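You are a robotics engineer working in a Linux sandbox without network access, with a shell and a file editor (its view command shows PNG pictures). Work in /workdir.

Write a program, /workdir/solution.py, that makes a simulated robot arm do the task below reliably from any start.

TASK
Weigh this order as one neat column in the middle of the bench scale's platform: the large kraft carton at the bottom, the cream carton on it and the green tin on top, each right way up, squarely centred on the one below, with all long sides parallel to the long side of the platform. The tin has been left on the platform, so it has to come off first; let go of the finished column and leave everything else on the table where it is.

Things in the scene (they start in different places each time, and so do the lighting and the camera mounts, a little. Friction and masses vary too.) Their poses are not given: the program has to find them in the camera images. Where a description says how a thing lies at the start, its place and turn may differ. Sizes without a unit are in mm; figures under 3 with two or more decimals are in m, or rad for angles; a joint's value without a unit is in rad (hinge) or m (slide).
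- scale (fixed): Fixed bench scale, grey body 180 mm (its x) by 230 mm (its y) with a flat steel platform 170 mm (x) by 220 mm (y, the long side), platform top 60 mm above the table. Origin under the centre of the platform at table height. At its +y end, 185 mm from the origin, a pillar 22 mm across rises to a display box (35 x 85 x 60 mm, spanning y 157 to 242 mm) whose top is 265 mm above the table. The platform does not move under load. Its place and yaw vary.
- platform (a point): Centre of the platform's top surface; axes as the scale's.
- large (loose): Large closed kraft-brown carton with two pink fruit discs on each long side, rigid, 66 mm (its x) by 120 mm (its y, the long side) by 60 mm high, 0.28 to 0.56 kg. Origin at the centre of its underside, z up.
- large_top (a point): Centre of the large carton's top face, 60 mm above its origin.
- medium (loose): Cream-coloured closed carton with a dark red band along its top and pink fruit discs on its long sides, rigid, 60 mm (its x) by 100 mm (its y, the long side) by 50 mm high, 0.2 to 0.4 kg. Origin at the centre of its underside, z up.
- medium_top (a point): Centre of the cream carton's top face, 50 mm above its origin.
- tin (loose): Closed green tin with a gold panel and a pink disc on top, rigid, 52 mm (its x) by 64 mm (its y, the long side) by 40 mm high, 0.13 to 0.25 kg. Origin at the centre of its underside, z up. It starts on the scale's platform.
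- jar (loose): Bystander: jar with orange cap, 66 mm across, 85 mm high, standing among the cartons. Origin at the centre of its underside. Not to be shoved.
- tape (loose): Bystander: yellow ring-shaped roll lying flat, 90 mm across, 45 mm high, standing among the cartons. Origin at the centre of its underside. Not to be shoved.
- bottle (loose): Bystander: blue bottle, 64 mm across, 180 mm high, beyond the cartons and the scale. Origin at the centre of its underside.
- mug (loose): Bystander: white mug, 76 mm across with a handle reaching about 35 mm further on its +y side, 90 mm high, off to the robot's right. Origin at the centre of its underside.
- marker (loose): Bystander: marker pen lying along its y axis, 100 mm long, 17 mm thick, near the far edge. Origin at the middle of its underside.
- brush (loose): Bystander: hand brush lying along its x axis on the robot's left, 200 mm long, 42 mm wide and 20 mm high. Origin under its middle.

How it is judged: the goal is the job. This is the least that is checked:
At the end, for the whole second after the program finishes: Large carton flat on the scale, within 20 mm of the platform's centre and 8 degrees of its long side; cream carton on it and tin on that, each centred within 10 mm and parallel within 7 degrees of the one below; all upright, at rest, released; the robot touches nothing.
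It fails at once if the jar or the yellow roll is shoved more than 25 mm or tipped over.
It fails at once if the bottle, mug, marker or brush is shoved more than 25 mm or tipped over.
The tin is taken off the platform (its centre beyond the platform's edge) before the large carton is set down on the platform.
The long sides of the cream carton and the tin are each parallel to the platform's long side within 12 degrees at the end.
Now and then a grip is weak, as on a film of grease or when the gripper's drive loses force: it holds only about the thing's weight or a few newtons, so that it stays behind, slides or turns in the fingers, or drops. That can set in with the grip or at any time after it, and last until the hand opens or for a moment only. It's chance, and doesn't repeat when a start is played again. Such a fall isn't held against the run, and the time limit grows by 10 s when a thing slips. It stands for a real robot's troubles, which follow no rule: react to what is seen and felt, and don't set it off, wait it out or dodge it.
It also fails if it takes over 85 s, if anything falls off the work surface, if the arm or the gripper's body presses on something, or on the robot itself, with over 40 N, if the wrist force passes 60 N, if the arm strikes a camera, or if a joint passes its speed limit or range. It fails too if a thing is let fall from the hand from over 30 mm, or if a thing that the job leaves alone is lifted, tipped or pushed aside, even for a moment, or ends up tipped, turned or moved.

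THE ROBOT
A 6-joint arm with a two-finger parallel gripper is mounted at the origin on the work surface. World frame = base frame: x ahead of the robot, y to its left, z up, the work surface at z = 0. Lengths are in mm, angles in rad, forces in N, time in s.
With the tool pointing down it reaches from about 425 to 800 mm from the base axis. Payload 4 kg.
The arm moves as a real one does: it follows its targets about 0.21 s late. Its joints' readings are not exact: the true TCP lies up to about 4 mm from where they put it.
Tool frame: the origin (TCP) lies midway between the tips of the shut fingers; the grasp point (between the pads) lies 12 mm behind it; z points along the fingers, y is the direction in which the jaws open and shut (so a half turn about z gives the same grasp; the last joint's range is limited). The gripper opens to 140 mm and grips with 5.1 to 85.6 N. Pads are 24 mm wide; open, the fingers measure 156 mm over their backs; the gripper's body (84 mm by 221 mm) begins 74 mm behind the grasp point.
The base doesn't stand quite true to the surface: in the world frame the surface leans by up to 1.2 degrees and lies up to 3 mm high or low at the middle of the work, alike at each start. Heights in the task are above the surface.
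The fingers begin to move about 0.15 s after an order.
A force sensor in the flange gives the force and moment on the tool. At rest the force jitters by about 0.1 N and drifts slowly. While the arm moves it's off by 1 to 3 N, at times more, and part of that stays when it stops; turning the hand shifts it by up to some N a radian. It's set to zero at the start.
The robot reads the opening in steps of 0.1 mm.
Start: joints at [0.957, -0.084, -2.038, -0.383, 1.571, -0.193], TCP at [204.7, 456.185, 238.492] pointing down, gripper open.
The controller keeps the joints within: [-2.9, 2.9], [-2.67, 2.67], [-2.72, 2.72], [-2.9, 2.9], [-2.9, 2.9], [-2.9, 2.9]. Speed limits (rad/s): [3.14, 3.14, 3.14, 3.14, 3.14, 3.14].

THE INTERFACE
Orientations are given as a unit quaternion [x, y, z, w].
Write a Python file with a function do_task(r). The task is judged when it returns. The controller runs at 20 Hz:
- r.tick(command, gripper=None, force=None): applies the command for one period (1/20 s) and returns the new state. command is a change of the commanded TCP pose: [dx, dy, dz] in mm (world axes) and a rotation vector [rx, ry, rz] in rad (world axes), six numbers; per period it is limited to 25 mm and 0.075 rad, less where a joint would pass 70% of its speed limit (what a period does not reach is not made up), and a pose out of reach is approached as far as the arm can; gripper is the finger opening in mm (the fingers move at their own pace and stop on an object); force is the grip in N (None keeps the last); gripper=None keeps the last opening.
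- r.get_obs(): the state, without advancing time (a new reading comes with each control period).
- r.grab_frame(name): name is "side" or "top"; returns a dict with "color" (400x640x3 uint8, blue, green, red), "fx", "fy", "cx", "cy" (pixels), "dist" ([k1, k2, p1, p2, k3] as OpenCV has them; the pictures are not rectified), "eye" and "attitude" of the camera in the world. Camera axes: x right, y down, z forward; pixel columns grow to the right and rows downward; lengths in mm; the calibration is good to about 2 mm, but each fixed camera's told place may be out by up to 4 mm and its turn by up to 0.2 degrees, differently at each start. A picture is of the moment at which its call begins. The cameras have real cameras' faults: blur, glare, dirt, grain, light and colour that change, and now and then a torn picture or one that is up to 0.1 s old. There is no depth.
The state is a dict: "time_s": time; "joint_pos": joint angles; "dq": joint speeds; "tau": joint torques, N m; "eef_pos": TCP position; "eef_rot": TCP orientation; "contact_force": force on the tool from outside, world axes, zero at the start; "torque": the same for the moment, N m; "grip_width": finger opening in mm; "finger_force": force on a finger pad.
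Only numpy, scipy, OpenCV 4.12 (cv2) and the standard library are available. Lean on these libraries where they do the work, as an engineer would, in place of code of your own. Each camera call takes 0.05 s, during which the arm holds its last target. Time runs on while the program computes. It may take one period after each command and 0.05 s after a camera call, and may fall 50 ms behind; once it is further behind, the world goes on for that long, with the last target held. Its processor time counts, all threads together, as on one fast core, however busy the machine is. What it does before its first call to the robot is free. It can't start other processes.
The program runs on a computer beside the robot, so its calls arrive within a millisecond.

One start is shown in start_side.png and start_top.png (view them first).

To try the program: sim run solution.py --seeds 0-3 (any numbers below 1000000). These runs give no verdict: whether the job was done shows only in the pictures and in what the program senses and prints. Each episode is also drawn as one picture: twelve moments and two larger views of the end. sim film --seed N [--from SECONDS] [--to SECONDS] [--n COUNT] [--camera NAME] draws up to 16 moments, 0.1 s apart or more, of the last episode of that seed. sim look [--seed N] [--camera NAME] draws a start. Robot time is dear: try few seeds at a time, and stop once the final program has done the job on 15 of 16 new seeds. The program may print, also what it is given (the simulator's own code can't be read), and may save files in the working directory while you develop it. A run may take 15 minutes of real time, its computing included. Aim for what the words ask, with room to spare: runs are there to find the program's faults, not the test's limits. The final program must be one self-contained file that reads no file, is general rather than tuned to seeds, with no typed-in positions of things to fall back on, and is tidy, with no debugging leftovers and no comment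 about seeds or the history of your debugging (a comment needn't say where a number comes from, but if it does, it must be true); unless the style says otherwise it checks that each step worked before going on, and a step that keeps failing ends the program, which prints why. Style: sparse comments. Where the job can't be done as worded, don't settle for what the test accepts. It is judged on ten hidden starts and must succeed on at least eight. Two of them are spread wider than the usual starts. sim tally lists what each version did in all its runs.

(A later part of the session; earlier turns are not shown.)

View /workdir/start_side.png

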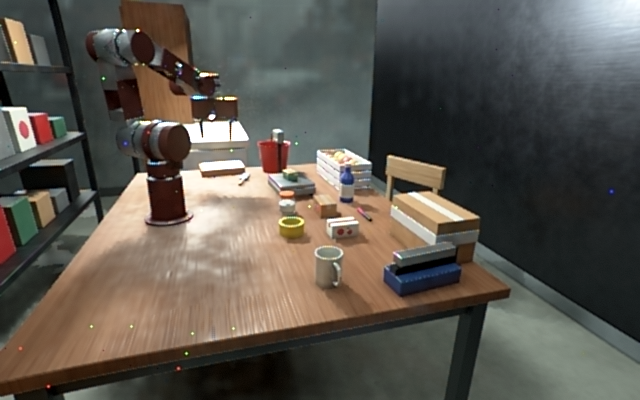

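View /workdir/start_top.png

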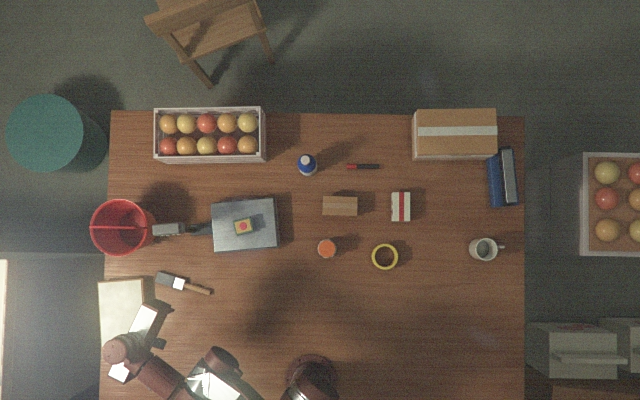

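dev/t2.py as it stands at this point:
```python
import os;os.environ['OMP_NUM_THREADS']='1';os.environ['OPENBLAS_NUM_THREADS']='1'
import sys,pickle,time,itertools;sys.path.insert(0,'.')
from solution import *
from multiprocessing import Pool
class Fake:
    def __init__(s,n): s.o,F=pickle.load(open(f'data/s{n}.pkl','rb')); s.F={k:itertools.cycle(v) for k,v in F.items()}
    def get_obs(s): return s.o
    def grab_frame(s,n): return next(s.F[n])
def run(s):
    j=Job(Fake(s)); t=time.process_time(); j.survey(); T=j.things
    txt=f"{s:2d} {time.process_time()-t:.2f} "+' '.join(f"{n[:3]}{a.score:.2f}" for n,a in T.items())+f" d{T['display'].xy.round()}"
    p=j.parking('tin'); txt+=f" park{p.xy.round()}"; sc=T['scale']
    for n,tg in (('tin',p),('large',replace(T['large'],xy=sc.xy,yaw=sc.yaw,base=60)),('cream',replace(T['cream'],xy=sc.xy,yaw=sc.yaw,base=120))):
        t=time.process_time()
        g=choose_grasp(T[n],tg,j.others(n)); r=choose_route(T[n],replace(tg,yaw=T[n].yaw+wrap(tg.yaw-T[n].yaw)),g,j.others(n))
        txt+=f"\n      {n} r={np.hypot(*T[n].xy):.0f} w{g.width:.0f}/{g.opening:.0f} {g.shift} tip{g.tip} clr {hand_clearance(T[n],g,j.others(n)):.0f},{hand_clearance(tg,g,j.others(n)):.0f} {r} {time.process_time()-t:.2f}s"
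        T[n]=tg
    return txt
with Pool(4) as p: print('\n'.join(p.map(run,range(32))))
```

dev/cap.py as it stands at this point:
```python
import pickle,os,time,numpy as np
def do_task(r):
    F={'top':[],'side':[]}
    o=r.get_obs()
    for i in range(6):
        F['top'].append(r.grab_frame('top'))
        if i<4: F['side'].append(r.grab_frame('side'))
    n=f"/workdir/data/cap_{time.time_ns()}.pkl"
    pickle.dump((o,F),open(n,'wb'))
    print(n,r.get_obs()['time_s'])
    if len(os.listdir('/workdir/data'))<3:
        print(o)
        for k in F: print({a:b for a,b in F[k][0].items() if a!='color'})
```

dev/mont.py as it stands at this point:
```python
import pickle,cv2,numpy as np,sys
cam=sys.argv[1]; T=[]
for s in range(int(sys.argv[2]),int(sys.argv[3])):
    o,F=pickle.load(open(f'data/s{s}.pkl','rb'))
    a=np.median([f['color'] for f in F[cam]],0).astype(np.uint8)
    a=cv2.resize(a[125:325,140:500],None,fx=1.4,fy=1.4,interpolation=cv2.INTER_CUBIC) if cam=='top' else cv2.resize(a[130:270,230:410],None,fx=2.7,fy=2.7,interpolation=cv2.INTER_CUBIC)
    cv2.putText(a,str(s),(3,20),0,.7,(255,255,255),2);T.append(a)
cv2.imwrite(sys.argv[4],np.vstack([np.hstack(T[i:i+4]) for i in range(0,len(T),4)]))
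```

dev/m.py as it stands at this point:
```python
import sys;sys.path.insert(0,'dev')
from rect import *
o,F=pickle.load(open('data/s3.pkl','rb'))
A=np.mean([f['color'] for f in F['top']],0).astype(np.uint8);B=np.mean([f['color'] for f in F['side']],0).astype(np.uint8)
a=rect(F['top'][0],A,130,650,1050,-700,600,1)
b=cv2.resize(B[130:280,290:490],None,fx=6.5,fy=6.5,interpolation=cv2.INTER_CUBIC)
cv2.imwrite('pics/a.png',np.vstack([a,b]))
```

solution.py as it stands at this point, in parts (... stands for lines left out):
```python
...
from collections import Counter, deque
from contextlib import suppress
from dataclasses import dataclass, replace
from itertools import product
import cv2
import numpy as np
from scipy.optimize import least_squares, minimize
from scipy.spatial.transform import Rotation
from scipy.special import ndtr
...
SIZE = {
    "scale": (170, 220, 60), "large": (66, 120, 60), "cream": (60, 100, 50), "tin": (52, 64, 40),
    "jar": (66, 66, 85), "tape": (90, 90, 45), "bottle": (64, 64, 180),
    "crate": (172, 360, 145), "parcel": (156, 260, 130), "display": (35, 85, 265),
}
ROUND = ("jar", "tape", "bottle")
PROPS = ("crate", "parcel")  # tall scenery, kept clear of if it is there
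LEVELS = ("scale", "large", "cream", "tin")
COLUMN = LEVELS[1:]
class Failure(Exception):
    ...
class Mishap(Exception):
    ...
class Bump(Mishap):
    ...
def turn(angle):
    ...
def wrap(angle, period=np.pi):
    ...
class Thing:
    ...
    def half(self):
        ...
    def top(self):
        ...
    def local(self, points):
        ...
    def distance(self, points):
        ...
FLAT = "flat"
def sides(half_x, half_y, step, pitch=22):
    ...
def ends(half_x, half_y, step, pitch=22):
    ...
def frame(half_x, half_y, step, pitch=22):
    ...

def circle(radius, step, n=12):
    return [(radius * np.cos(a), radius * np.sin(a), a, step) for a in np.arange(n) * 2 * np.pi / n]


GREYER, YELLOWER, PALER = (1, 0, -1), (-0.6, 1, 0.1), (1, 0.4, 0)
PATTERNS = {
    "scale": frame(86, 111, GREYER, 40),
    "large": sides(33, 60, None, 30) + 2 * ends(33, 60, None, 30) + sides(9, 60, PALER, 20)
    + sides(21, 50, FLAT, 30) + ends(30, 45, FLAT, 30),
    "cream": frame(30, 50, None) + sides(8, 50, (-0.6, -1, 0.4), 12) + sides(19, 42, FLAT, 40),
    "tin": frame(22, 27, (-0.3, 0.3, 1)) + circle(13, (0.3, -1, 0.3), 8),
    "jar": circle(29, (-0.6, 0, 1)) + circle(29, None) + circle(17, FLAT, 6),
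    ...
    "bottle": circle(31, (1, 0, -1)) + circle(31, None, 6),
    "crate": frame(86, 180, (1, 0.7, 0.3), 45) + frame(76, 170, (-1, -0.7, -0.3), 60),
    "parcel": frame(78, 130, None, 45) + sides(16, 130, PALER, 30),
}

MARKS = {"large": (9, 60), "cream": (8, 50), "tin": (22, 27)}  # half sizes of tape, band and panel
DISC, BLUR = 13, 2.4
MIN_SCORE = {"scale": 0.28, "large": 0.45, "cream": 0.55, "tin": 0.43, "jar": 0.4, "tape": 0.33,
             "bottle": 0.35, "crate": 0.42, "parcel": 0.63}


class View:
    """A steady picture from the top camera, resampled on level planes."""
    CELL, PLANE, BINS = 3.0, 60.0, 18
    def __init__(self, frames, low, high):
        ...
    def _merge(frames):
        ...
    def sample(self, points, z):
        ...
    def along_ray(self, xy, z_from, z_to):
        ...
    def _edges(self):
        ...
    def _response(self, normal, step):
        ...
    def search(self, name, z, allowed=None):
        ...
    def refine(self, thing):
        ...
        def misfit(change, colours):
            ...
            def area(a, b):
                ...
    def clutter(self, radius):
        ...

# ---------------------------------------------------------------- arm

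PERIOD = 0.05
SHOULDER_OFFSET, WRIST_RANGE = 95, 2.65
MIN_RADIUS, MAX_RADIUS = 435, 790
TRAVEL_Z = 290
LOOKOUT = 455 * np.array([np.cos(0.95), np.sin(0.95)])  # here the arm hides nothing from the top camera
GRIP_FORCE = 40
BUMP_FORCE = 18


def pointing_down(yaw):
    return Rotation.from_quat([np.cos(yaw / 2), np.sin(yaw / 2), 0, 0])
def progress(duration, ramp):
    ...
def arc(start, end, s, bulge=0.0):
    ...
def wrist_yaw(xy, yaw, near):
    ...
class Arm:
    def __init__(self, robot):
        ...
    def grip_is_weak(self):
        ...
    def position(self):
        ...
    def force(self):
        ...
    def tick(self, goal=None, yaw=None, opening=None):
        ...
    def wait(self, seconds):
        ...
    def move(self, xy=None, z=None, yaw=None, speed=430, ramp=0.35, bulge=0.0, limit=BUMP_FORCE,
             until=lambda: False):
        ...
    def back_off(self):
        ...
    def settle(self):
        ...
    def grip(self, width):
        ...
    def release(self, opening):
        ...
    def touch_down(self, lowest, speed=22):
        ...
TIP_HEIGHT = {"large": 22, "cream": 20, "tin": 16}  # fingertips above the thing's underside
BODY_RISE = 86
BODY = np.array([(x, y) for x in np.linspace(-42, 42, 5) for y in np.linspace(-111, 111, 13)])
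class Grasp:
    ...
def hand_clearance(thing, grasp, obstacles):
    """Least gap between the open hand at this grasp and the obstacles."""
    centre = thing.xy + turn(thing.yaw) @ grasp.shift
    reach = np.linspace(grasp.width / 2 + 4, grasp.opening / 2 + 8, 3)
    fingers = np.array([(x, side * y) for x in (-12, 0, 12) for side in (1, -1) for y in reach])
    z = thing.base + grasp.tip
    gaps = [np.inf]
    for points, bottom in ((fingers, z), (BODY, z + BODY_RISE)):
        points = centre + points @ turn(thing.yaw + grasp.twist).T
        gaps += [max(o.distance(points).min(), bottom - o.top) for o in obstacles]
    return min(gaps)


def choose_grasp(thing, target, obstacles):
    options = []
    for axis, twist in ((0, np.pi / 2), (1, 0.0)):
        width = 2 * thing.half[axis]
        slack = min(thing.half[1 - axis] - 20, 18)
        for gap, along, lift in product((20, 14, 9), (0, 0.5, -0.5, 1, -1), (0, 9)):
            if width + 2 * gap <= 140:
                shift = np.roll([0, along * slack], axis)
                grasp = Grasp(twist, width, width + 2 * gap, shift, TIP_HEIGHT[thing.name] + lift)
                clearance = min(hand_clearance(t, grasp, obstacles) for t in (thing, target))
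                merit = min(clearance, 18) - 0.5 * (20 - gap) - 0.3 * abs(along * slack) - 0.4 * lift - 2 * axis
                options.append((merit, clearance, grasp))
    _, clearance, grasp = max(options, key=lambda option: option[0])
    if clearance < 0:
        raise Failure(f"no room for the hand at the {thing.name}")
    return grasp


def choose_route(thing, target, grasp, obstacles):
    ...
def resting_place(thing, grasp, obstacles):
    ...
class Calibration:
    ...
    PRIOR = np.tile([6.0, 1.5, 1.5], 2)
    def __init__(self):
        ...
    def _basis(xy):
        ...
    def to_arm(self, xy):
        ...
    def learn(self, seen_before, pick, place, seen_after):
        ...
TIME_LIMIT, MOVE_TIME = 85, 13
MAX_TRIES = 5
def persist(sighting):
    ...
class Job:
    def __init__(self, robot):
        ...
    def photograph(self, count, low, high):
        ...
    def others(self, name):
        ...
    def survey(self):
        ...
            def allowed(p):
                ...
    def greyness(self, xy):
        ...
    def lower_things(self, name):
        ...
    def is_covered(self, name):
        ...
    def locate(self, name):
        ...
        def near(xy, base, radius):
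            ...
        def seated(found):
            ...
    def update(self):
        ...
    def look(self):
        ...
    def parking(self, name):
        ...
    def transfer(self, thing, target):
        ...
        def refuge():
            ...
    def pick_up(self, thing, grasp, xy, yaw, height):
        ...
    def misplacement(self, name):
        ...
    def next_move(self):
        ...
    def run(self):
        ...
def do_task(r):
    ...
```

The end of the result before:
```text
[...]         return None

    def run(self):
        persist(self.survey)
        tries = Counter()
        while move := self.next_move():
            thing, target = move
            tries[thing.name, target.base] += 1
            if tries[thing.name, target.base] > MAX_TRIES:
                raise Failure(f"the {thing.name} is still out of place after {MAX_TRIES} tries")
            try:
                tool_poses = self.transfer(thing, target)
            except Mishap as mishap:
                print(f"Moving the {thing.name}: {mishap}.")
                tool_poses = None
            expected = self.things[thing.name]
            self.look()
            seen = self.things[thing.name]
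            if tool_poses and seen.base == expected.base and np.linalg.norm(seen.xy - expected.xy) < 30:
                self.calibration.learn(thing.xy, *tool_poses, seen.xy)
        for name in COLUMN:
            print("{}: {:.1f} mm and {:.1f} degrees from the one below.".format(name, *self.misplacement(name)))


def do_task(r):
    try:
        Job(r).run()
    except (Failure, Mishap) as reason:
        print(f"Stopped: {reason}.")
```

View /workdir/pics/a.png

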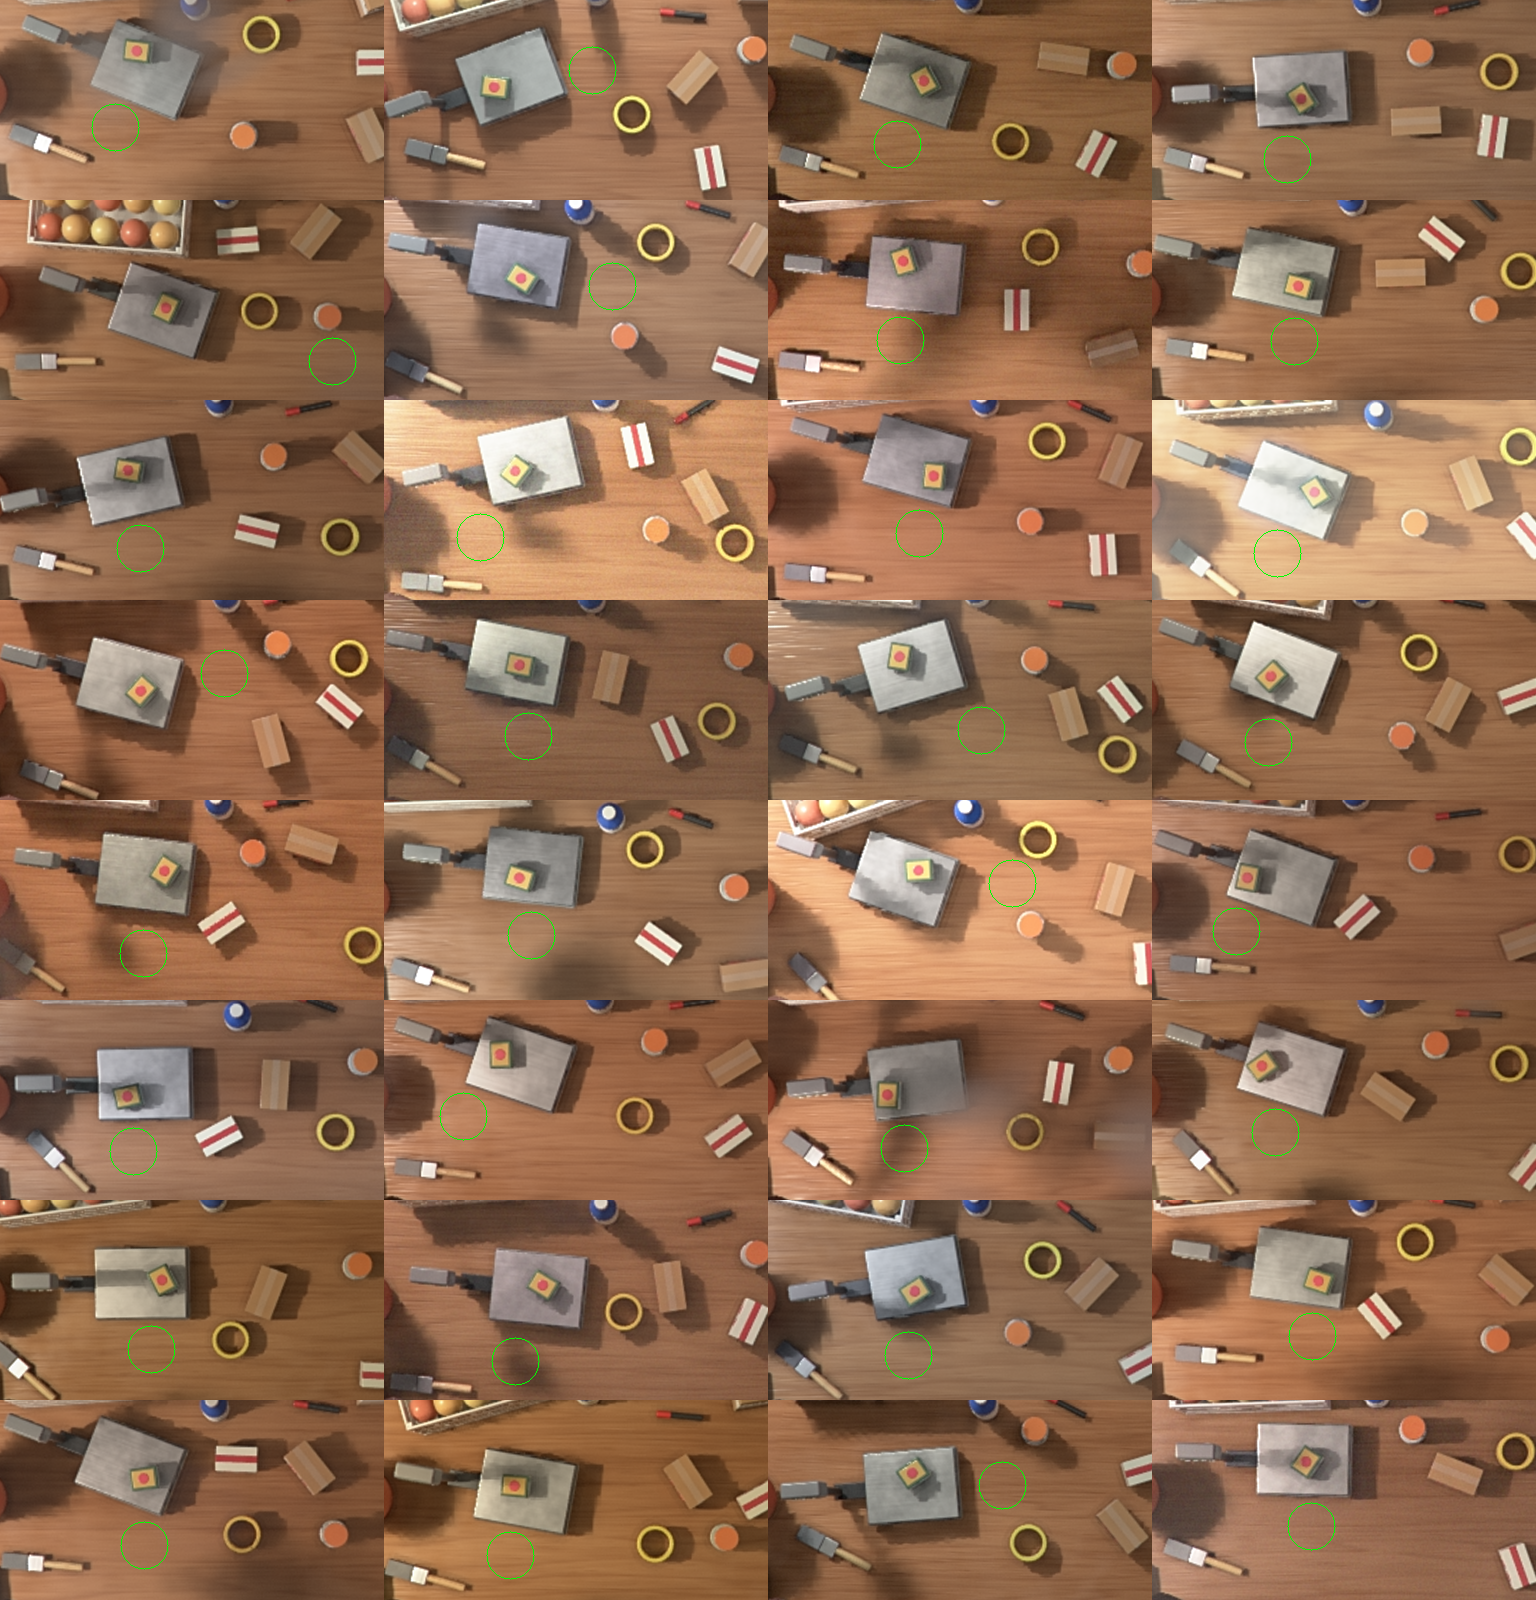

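```bash
cd /workdir; python3 - <<'E'
s=open('solution.py').read()
def rep(a,b):
    global s
    assert s.count(a)==1,(s.count(a),a); s=s.replace(a,b)
rep("bottom - o.top) for o in obstacles]","bottom - o.top) for o in obstacles if o.top > thing.base]")
rep("min(clearance, 18)","min(clearance, 21)")
rep("# here the arm hides nothing from the top camera","# out of the top camera's view of the work")
open('solution.py','w').write(s)
E
python3 dev/t2.py | grep -v park | grep -v -E 'w(52/92|66/106|60/100) \[0\.? 0\.?\] tip(16|20|22)'; sim run solution.py --seeds 5000-5007 | sed 's/(forces smoothed.*limit)//'
```

```text
      cream r=703 w100/140 [0. 0.] tip20 clr 73,47 (-120, 155) 0.04s
      tin r=514 w52/92 [0. 0.] tip25 clr 46,26 (-20, 120) 0.04s
      cream r=656 w100/140 [0. 0.] tip20 clr 4,46 (-60, 155) 0.05s
      tin r=604 w52/92 [0. 0.] tip25 clr 59,26 (-20, 95) 0.06s
      tin r=644 w64/104 [0. 0.] tip16 clr 31,42 (-20, 95) 0.05s
      tin r=573 w64/104 [0. 0.] tip16 clr 116,42 (0, 95) 0.05s
      tin r=648 w64/104 [0. 0.] tip16 clr 43,42 (0, 95) 0.09s
      tin r=676 w64/104 [0. 0.] tip16 clr 35,42 (0, 95) 0.06s
      tin r=584 w64/104 [0. 0.] tip16 clr 51,42 (0, 95) 0.04s
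      tin r=657 w64/104 [0. 0.] tip16 clr 36,36 (-20, 95) 0.04s
      cream r=612 w100/140 [0. 0.] tip20 clr 46,47 (-20, 155) 0.04s
      tin r=609 w64/104 [0. 0.] tip16 clr 54,42 (-20, 95) 0.05s
seed 5000: ran (55.54 s, 2.09 s of it while the program computed)
  peaks : {'wrist_N': 12.54, 'joint_speed': 0.65}
  printed:
    large: 2.9 mm and 0.4 degrees from the one below.
    cream: 2.6 mm and 0.2 degrees from the one below.
    tin: 2.5 mm and 0.7 degrees from the one below.
seed 5001: ran (56.98 s, 2.17 s of it while the program computed)
  peaks : {'wrist_N': 15.26, 'joint_speed': 0.65}
  printed:
    large: 1.2 mm and 0.1 degrees from the one below.
    cream: 0.2 mm and 0.0 degrees from the one below.
    tin: 1.3 mm and 2.0 degrees from the one below.
seed 5002: ran (5.09 s, 1.99 s of it while the program computed)
  peaks : {'wrist_N': 0.07, 'joint_speed': 0.0}
  printed:
    Stopped: the tin was not found.
seed 5003: ran (59.18 s, 2.18 s of it while the program computed)
  peaks : {'wrist_N': 13.24, 'joint_speed': 0.57}
  printed:
    The grip on the large is weak: setting it down and gripping again.
    large: 1.3 mm and 0.3 degrees from the one below.
    cream: 1.0 mm and 0.0 degrees from the one below.
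    tin: 0.8 mm and 0.8 degrees from the one below.
seed 5004: ran (55.66 s, 1.96 s of it while the program computed)
  peaks : {'wrist_N': 12.11, 'joint_speed': 0.63}
  printed:
    large: 2.1 mm and 0.0 degrees from the one below.
    cream: 1.1 mm and 0.4 degrees from the one below.
    tin: 1.2 mm and 0.4 degrees from the one below.
seed 5005: ran (54.54 s, 1.99 s of it while the program computed)
  peaks : {'wrist_N': 12.76, 'joint_speed': 0.62}
  printed:
    large: 1.8 mm and 0.2 degrees from the one below.
    cream: 1.0 mm and 0.1 degrees from the one below.
    tin: 1.5 mm and 0.7 degrees from the one below.
seed 5006: ran (57.31 s, 2.21 s of it while the program computed)
  peaks : {'wrist_N': 19.7, 'joint_speed': 0.63}
  printed:
    large: 2.3 mm and 0.5 degrees from the one below.
    cream: 1.3 mm and 0.2 degrees from the one below.
    tin: 1.6 mm and 0.7 degrees from the one below.
seed 5007: ran (58.47 s, 2.37 s of it while the program computed)
  peaks : {'wrist_N': 18.33, 'joint_speed': 0.59}
  printed:
    The grip on the cream is weak: setting it down and gripping again.
    large: 2.2 mm and 0.8 degrees from the one below.
    cream: 0.9 mm and 0.2 degrees from the one below.
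    tin: 1.9 mm and 0.1 degrees from the one below.
seed 5000 drawn, picture: /workdir/pics/film_62_5000.png
seed 5001 drawn, picture: /workdir/pics/film_62_5001.png
seed 5003 drawn, picture: /workdir/pics/film_62_5003.png
seed 5004 drawn, picture: /workdir/pics/film_62_5004.png
seed 5005 drawn, picture: /workdir/pics/film_62_5005.png
seed 5006 drawn, picture: /workdir/pics/film_62_5006.png
seed 5007 drawn, picture: /workdir/pics/film_62_5007.png
8 run
```

```bash
cd /workdir; cat > dev/caps.sh <<'E'
cd /workdir; sim run dev/cap.py --seeds $1 > /tmp/o; python3 - <<'P'
import re,os
for s,n in re.findall(r'seed (\d+):.*?data/(cap_\d+.pkl)',open('/tmp/o').read(),re.S): os.rename('data/'+n,f'data/s{s}.pkl')
P
E
bash dev/caps.sh 5002; cat > dev/t7.py <<'E'
exec(open('dev/t2.py').read().split('def run')[0])
j=Job(Fake(int(sys.argv[1])))
try: j.survey()
except Failure as f: print(f)
for t in j.things.values(): print(t)
print(j.view.search('tin',100))
P=np.stack(np.meshgrid(np.arange(1030,260,-.8),np.arange(650,-700,-.8),indexing='ij'),-1)
cv2.imwrite('pics/a.png',j.view.sample(P,60).clip(0,255).astype(np.uint8))
E
python3 dev/t7.py 5002
```

View /workdir/pics/a.png

```text
the tin was not found
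Thing(name='crate', xy=array([841.86932461, 326.6712846 ]), yaw=np.float64(0.05235987755982989), base=0, score=0.4864202681041899)
Thing(name='parcel', xy=array([ 853.52539306, -417.40591733]), yaw=np.float64(2.9845130209103035), base=0, score=0.7948368920220269)
Thing(name='scale', xy=array([577.39957801, 160.53110847]), yaw=np.float64(1.2999496301991935), base=0, score=0.2961711883544922)
Thing(name='tin', xy=array([549.13853755, 283.3499422 ]), yaw=np.float64(0.5235987755982988), base=0.0, score=0.6040356755256653)
```

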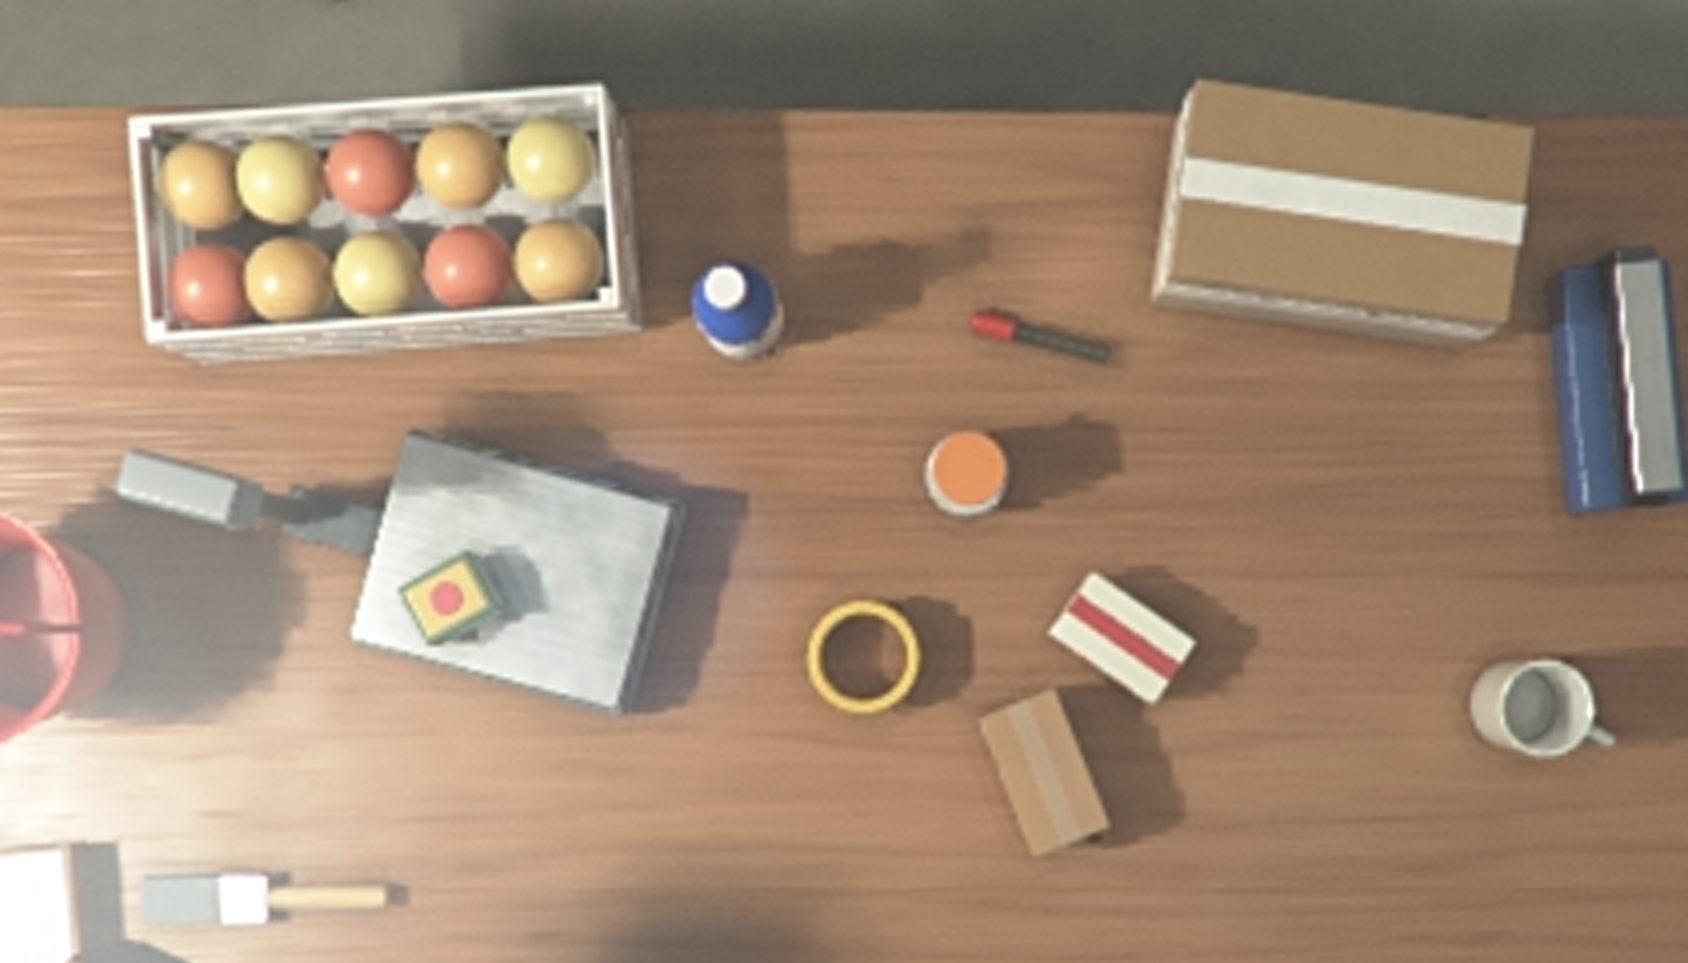

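```bash
cd /workdir; bash dev/caps.sh 32-95; python3 - <<'E'
s=open('solution.py').read()
def rep(a,b):
    global s
    assert s.count(a)==1,(s.count(a),a); s=s.replace(a,b)
rep('"scale": frame(86, 111, GREYER, 40),','"scale": frame(86, 111, GREYER, 40) + frame(85, 110, None, 40) + frame(70, 95, FLAT, 90),')
rep('"scale": 0.28','"scale": 0.33')
rep("0.4 * lift","0.8 * lift")
open('solution.py','w').write(s)
E
cat > dev/t8.py <<'E'
exec(open('dev/t2.py').read().split('def run')[0])
import solution
N=("crate", "parcel", "scale", "tin", "cream", "bottle", "tape", "jar", "large")
for k in MIN_SCORE: MIN_SCORE[k]=0
def run(s):
    j=Job(Fake(s)); j.survey(); T=j.things; v=j.view; out=[]
    for i,n in enumerate(N):
        def far(p):
            m=np.linalg.norm(p,axis=-1)<(np.inf if n in PROPS else 900 if n=='bottle' else 830)
            m&=np.linalg.norm(p-T[n].xy,axis=-1)>(18 if n!='parcel' else 100)
            if n=='tin': return m&(T['scale'].distance(p)<0)
            for k in N[:i]: m&=T[k].distance(p)>20
            return m
        out.append((T[n].score,v.search(n,120 if n=='bottle' else T[n].top,far).score))
    P=np.stack(np.meshgrid(np.arange(960,280,-3.3),np.arange(560,-530,-3.3),indexing='ij'),-1)
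    im=v.sample(P,60).clip(0,255).astype(np.uint8)
    for n,a in T.items():
        c=v.along_ray(a.xy+(np.array([[1,1],[1,-1],[-1,-1],[-1,1]])*a.half)@turn(a.yaw).T,a.top,60)
        cv2.polylines(im,[np.int32((([960,560]-c)/3.3)[:,::-1]*16)],True,(0,255,0) if n in COLUMN else (255,255,0),1,cv2.LINE_AA,4)
    cv2.putText(im,str(s),(3,200),0,.6,(255,255,255),2)
    p=j.parking('tin');sc=T['scale'];cl=[]
    for n,tg in (('tin',p),('large',replace(T['large'],xy=sc.xy,yaw=sc.yaw,base=60)),('cream',replace(T['cream'],xy=sc.xy,yaw=sc.yaw,base=120)),('tin',replace(p,xy=sc.xy,yaw=sc.yaw,base=170))):
        try:
            g=choose_grasp(T[n],tg,j.others(n));c=min(hand_clearance(t,g,j.others(n)) for t in(T[n],tg))
            if c<15 or g.tip>TIP_HEIGHT[n] or g.opening-g.width<28 or np.hypot(*T[n].xy)<410: cl.append(f'{s} {n} r{np.hypot(*T[n].xy):.0f} clr{c:.0f} w{g.width}/{g.opening} {g.shift} {g.tip}')
        except Failure as f: cl.append(f'{s} {f}')
        T[n]=tg
    return out,im,cl
S=[5002]+list(range(96))
with Pool(4) as p: R=p.map(run,S)
A=np.array([r[0] for r in R])
for i,n in enumerate(N):
    m=A[:,i,0]-A[:,i,1];k=np.argsort(m)[:3]
    print(f"{n:7s} true min {A[:,i,0].min():.2f} med {np.median(A[:,i,0]):.2f} false max {A[:,i,1].max():.2f}",[(S[a],round(float(m[a]),2)) for a in k])
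print('\n'.join(sum([r[2] for r in R],[])))
T=[R[0][1]]+[r[1] for r in R[33:]]+[R[0][1]*0]
cv2.imwrite('pics/a.png',np.vstack([np.hstack(T[i:i+6]) for i in range(0,36,6)]))
cv2.imwrite('pics/b.png',np.vstack([np.hstack(T[i:i+6]) for i in range(36,66,6)]))
E
python3 dev/t8.py
```

View /workdir/pics/a.png

View /workdir/pics/b.png

```text
crate   true min 0.45 med 0.65 false max 0.55 [(35, 0.04), (80, 0.05), (33, 0.09)]
parcel  true min 0.72 med 0.78 false max 0.60 [(93, 0.19), (33, 0.19), (11, 0.19)]
scale   true min 0.40 med 0.63 false max 0.50 [(76, 0.05), (90, 0.1), (5002, 0.12)]
tin     true min 0.56 med 0.64 false max 0.29 [(23, 0.28), (87, 0.28), (20, 0.33)]
cream   true min 0.72 med 0.76 false max 0.63 [(77, 0.14), (89, 0.14), (24, 0.14)]
bottle  true min 0.57 med 0.66 false max 0.52 [(0, 0.08), (29, 0.14), (92, 0.14)]
tape    true min 0.40 med 0.51 false max 0.22 [(52, 0.26), (12, 0.26), (38, 0.26)]
jar     true min 0.58 med 0.65 false max 0.41 [(36, 0.22), (51, 0.23), (54, 0.23)]
large   true min 0.61 med 0.67 false max 0.48 [(22, 0.14), (49, 0.18), (86, 0.18)]
4 cream r656 clr4 w100.0/140.0 [0. 0.] 20
34 large r639 clr47 w120.0/138.0 [0. 0.] 22
65 large r722 clr20 w120.0/138.0 [0. 0.] 22
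```

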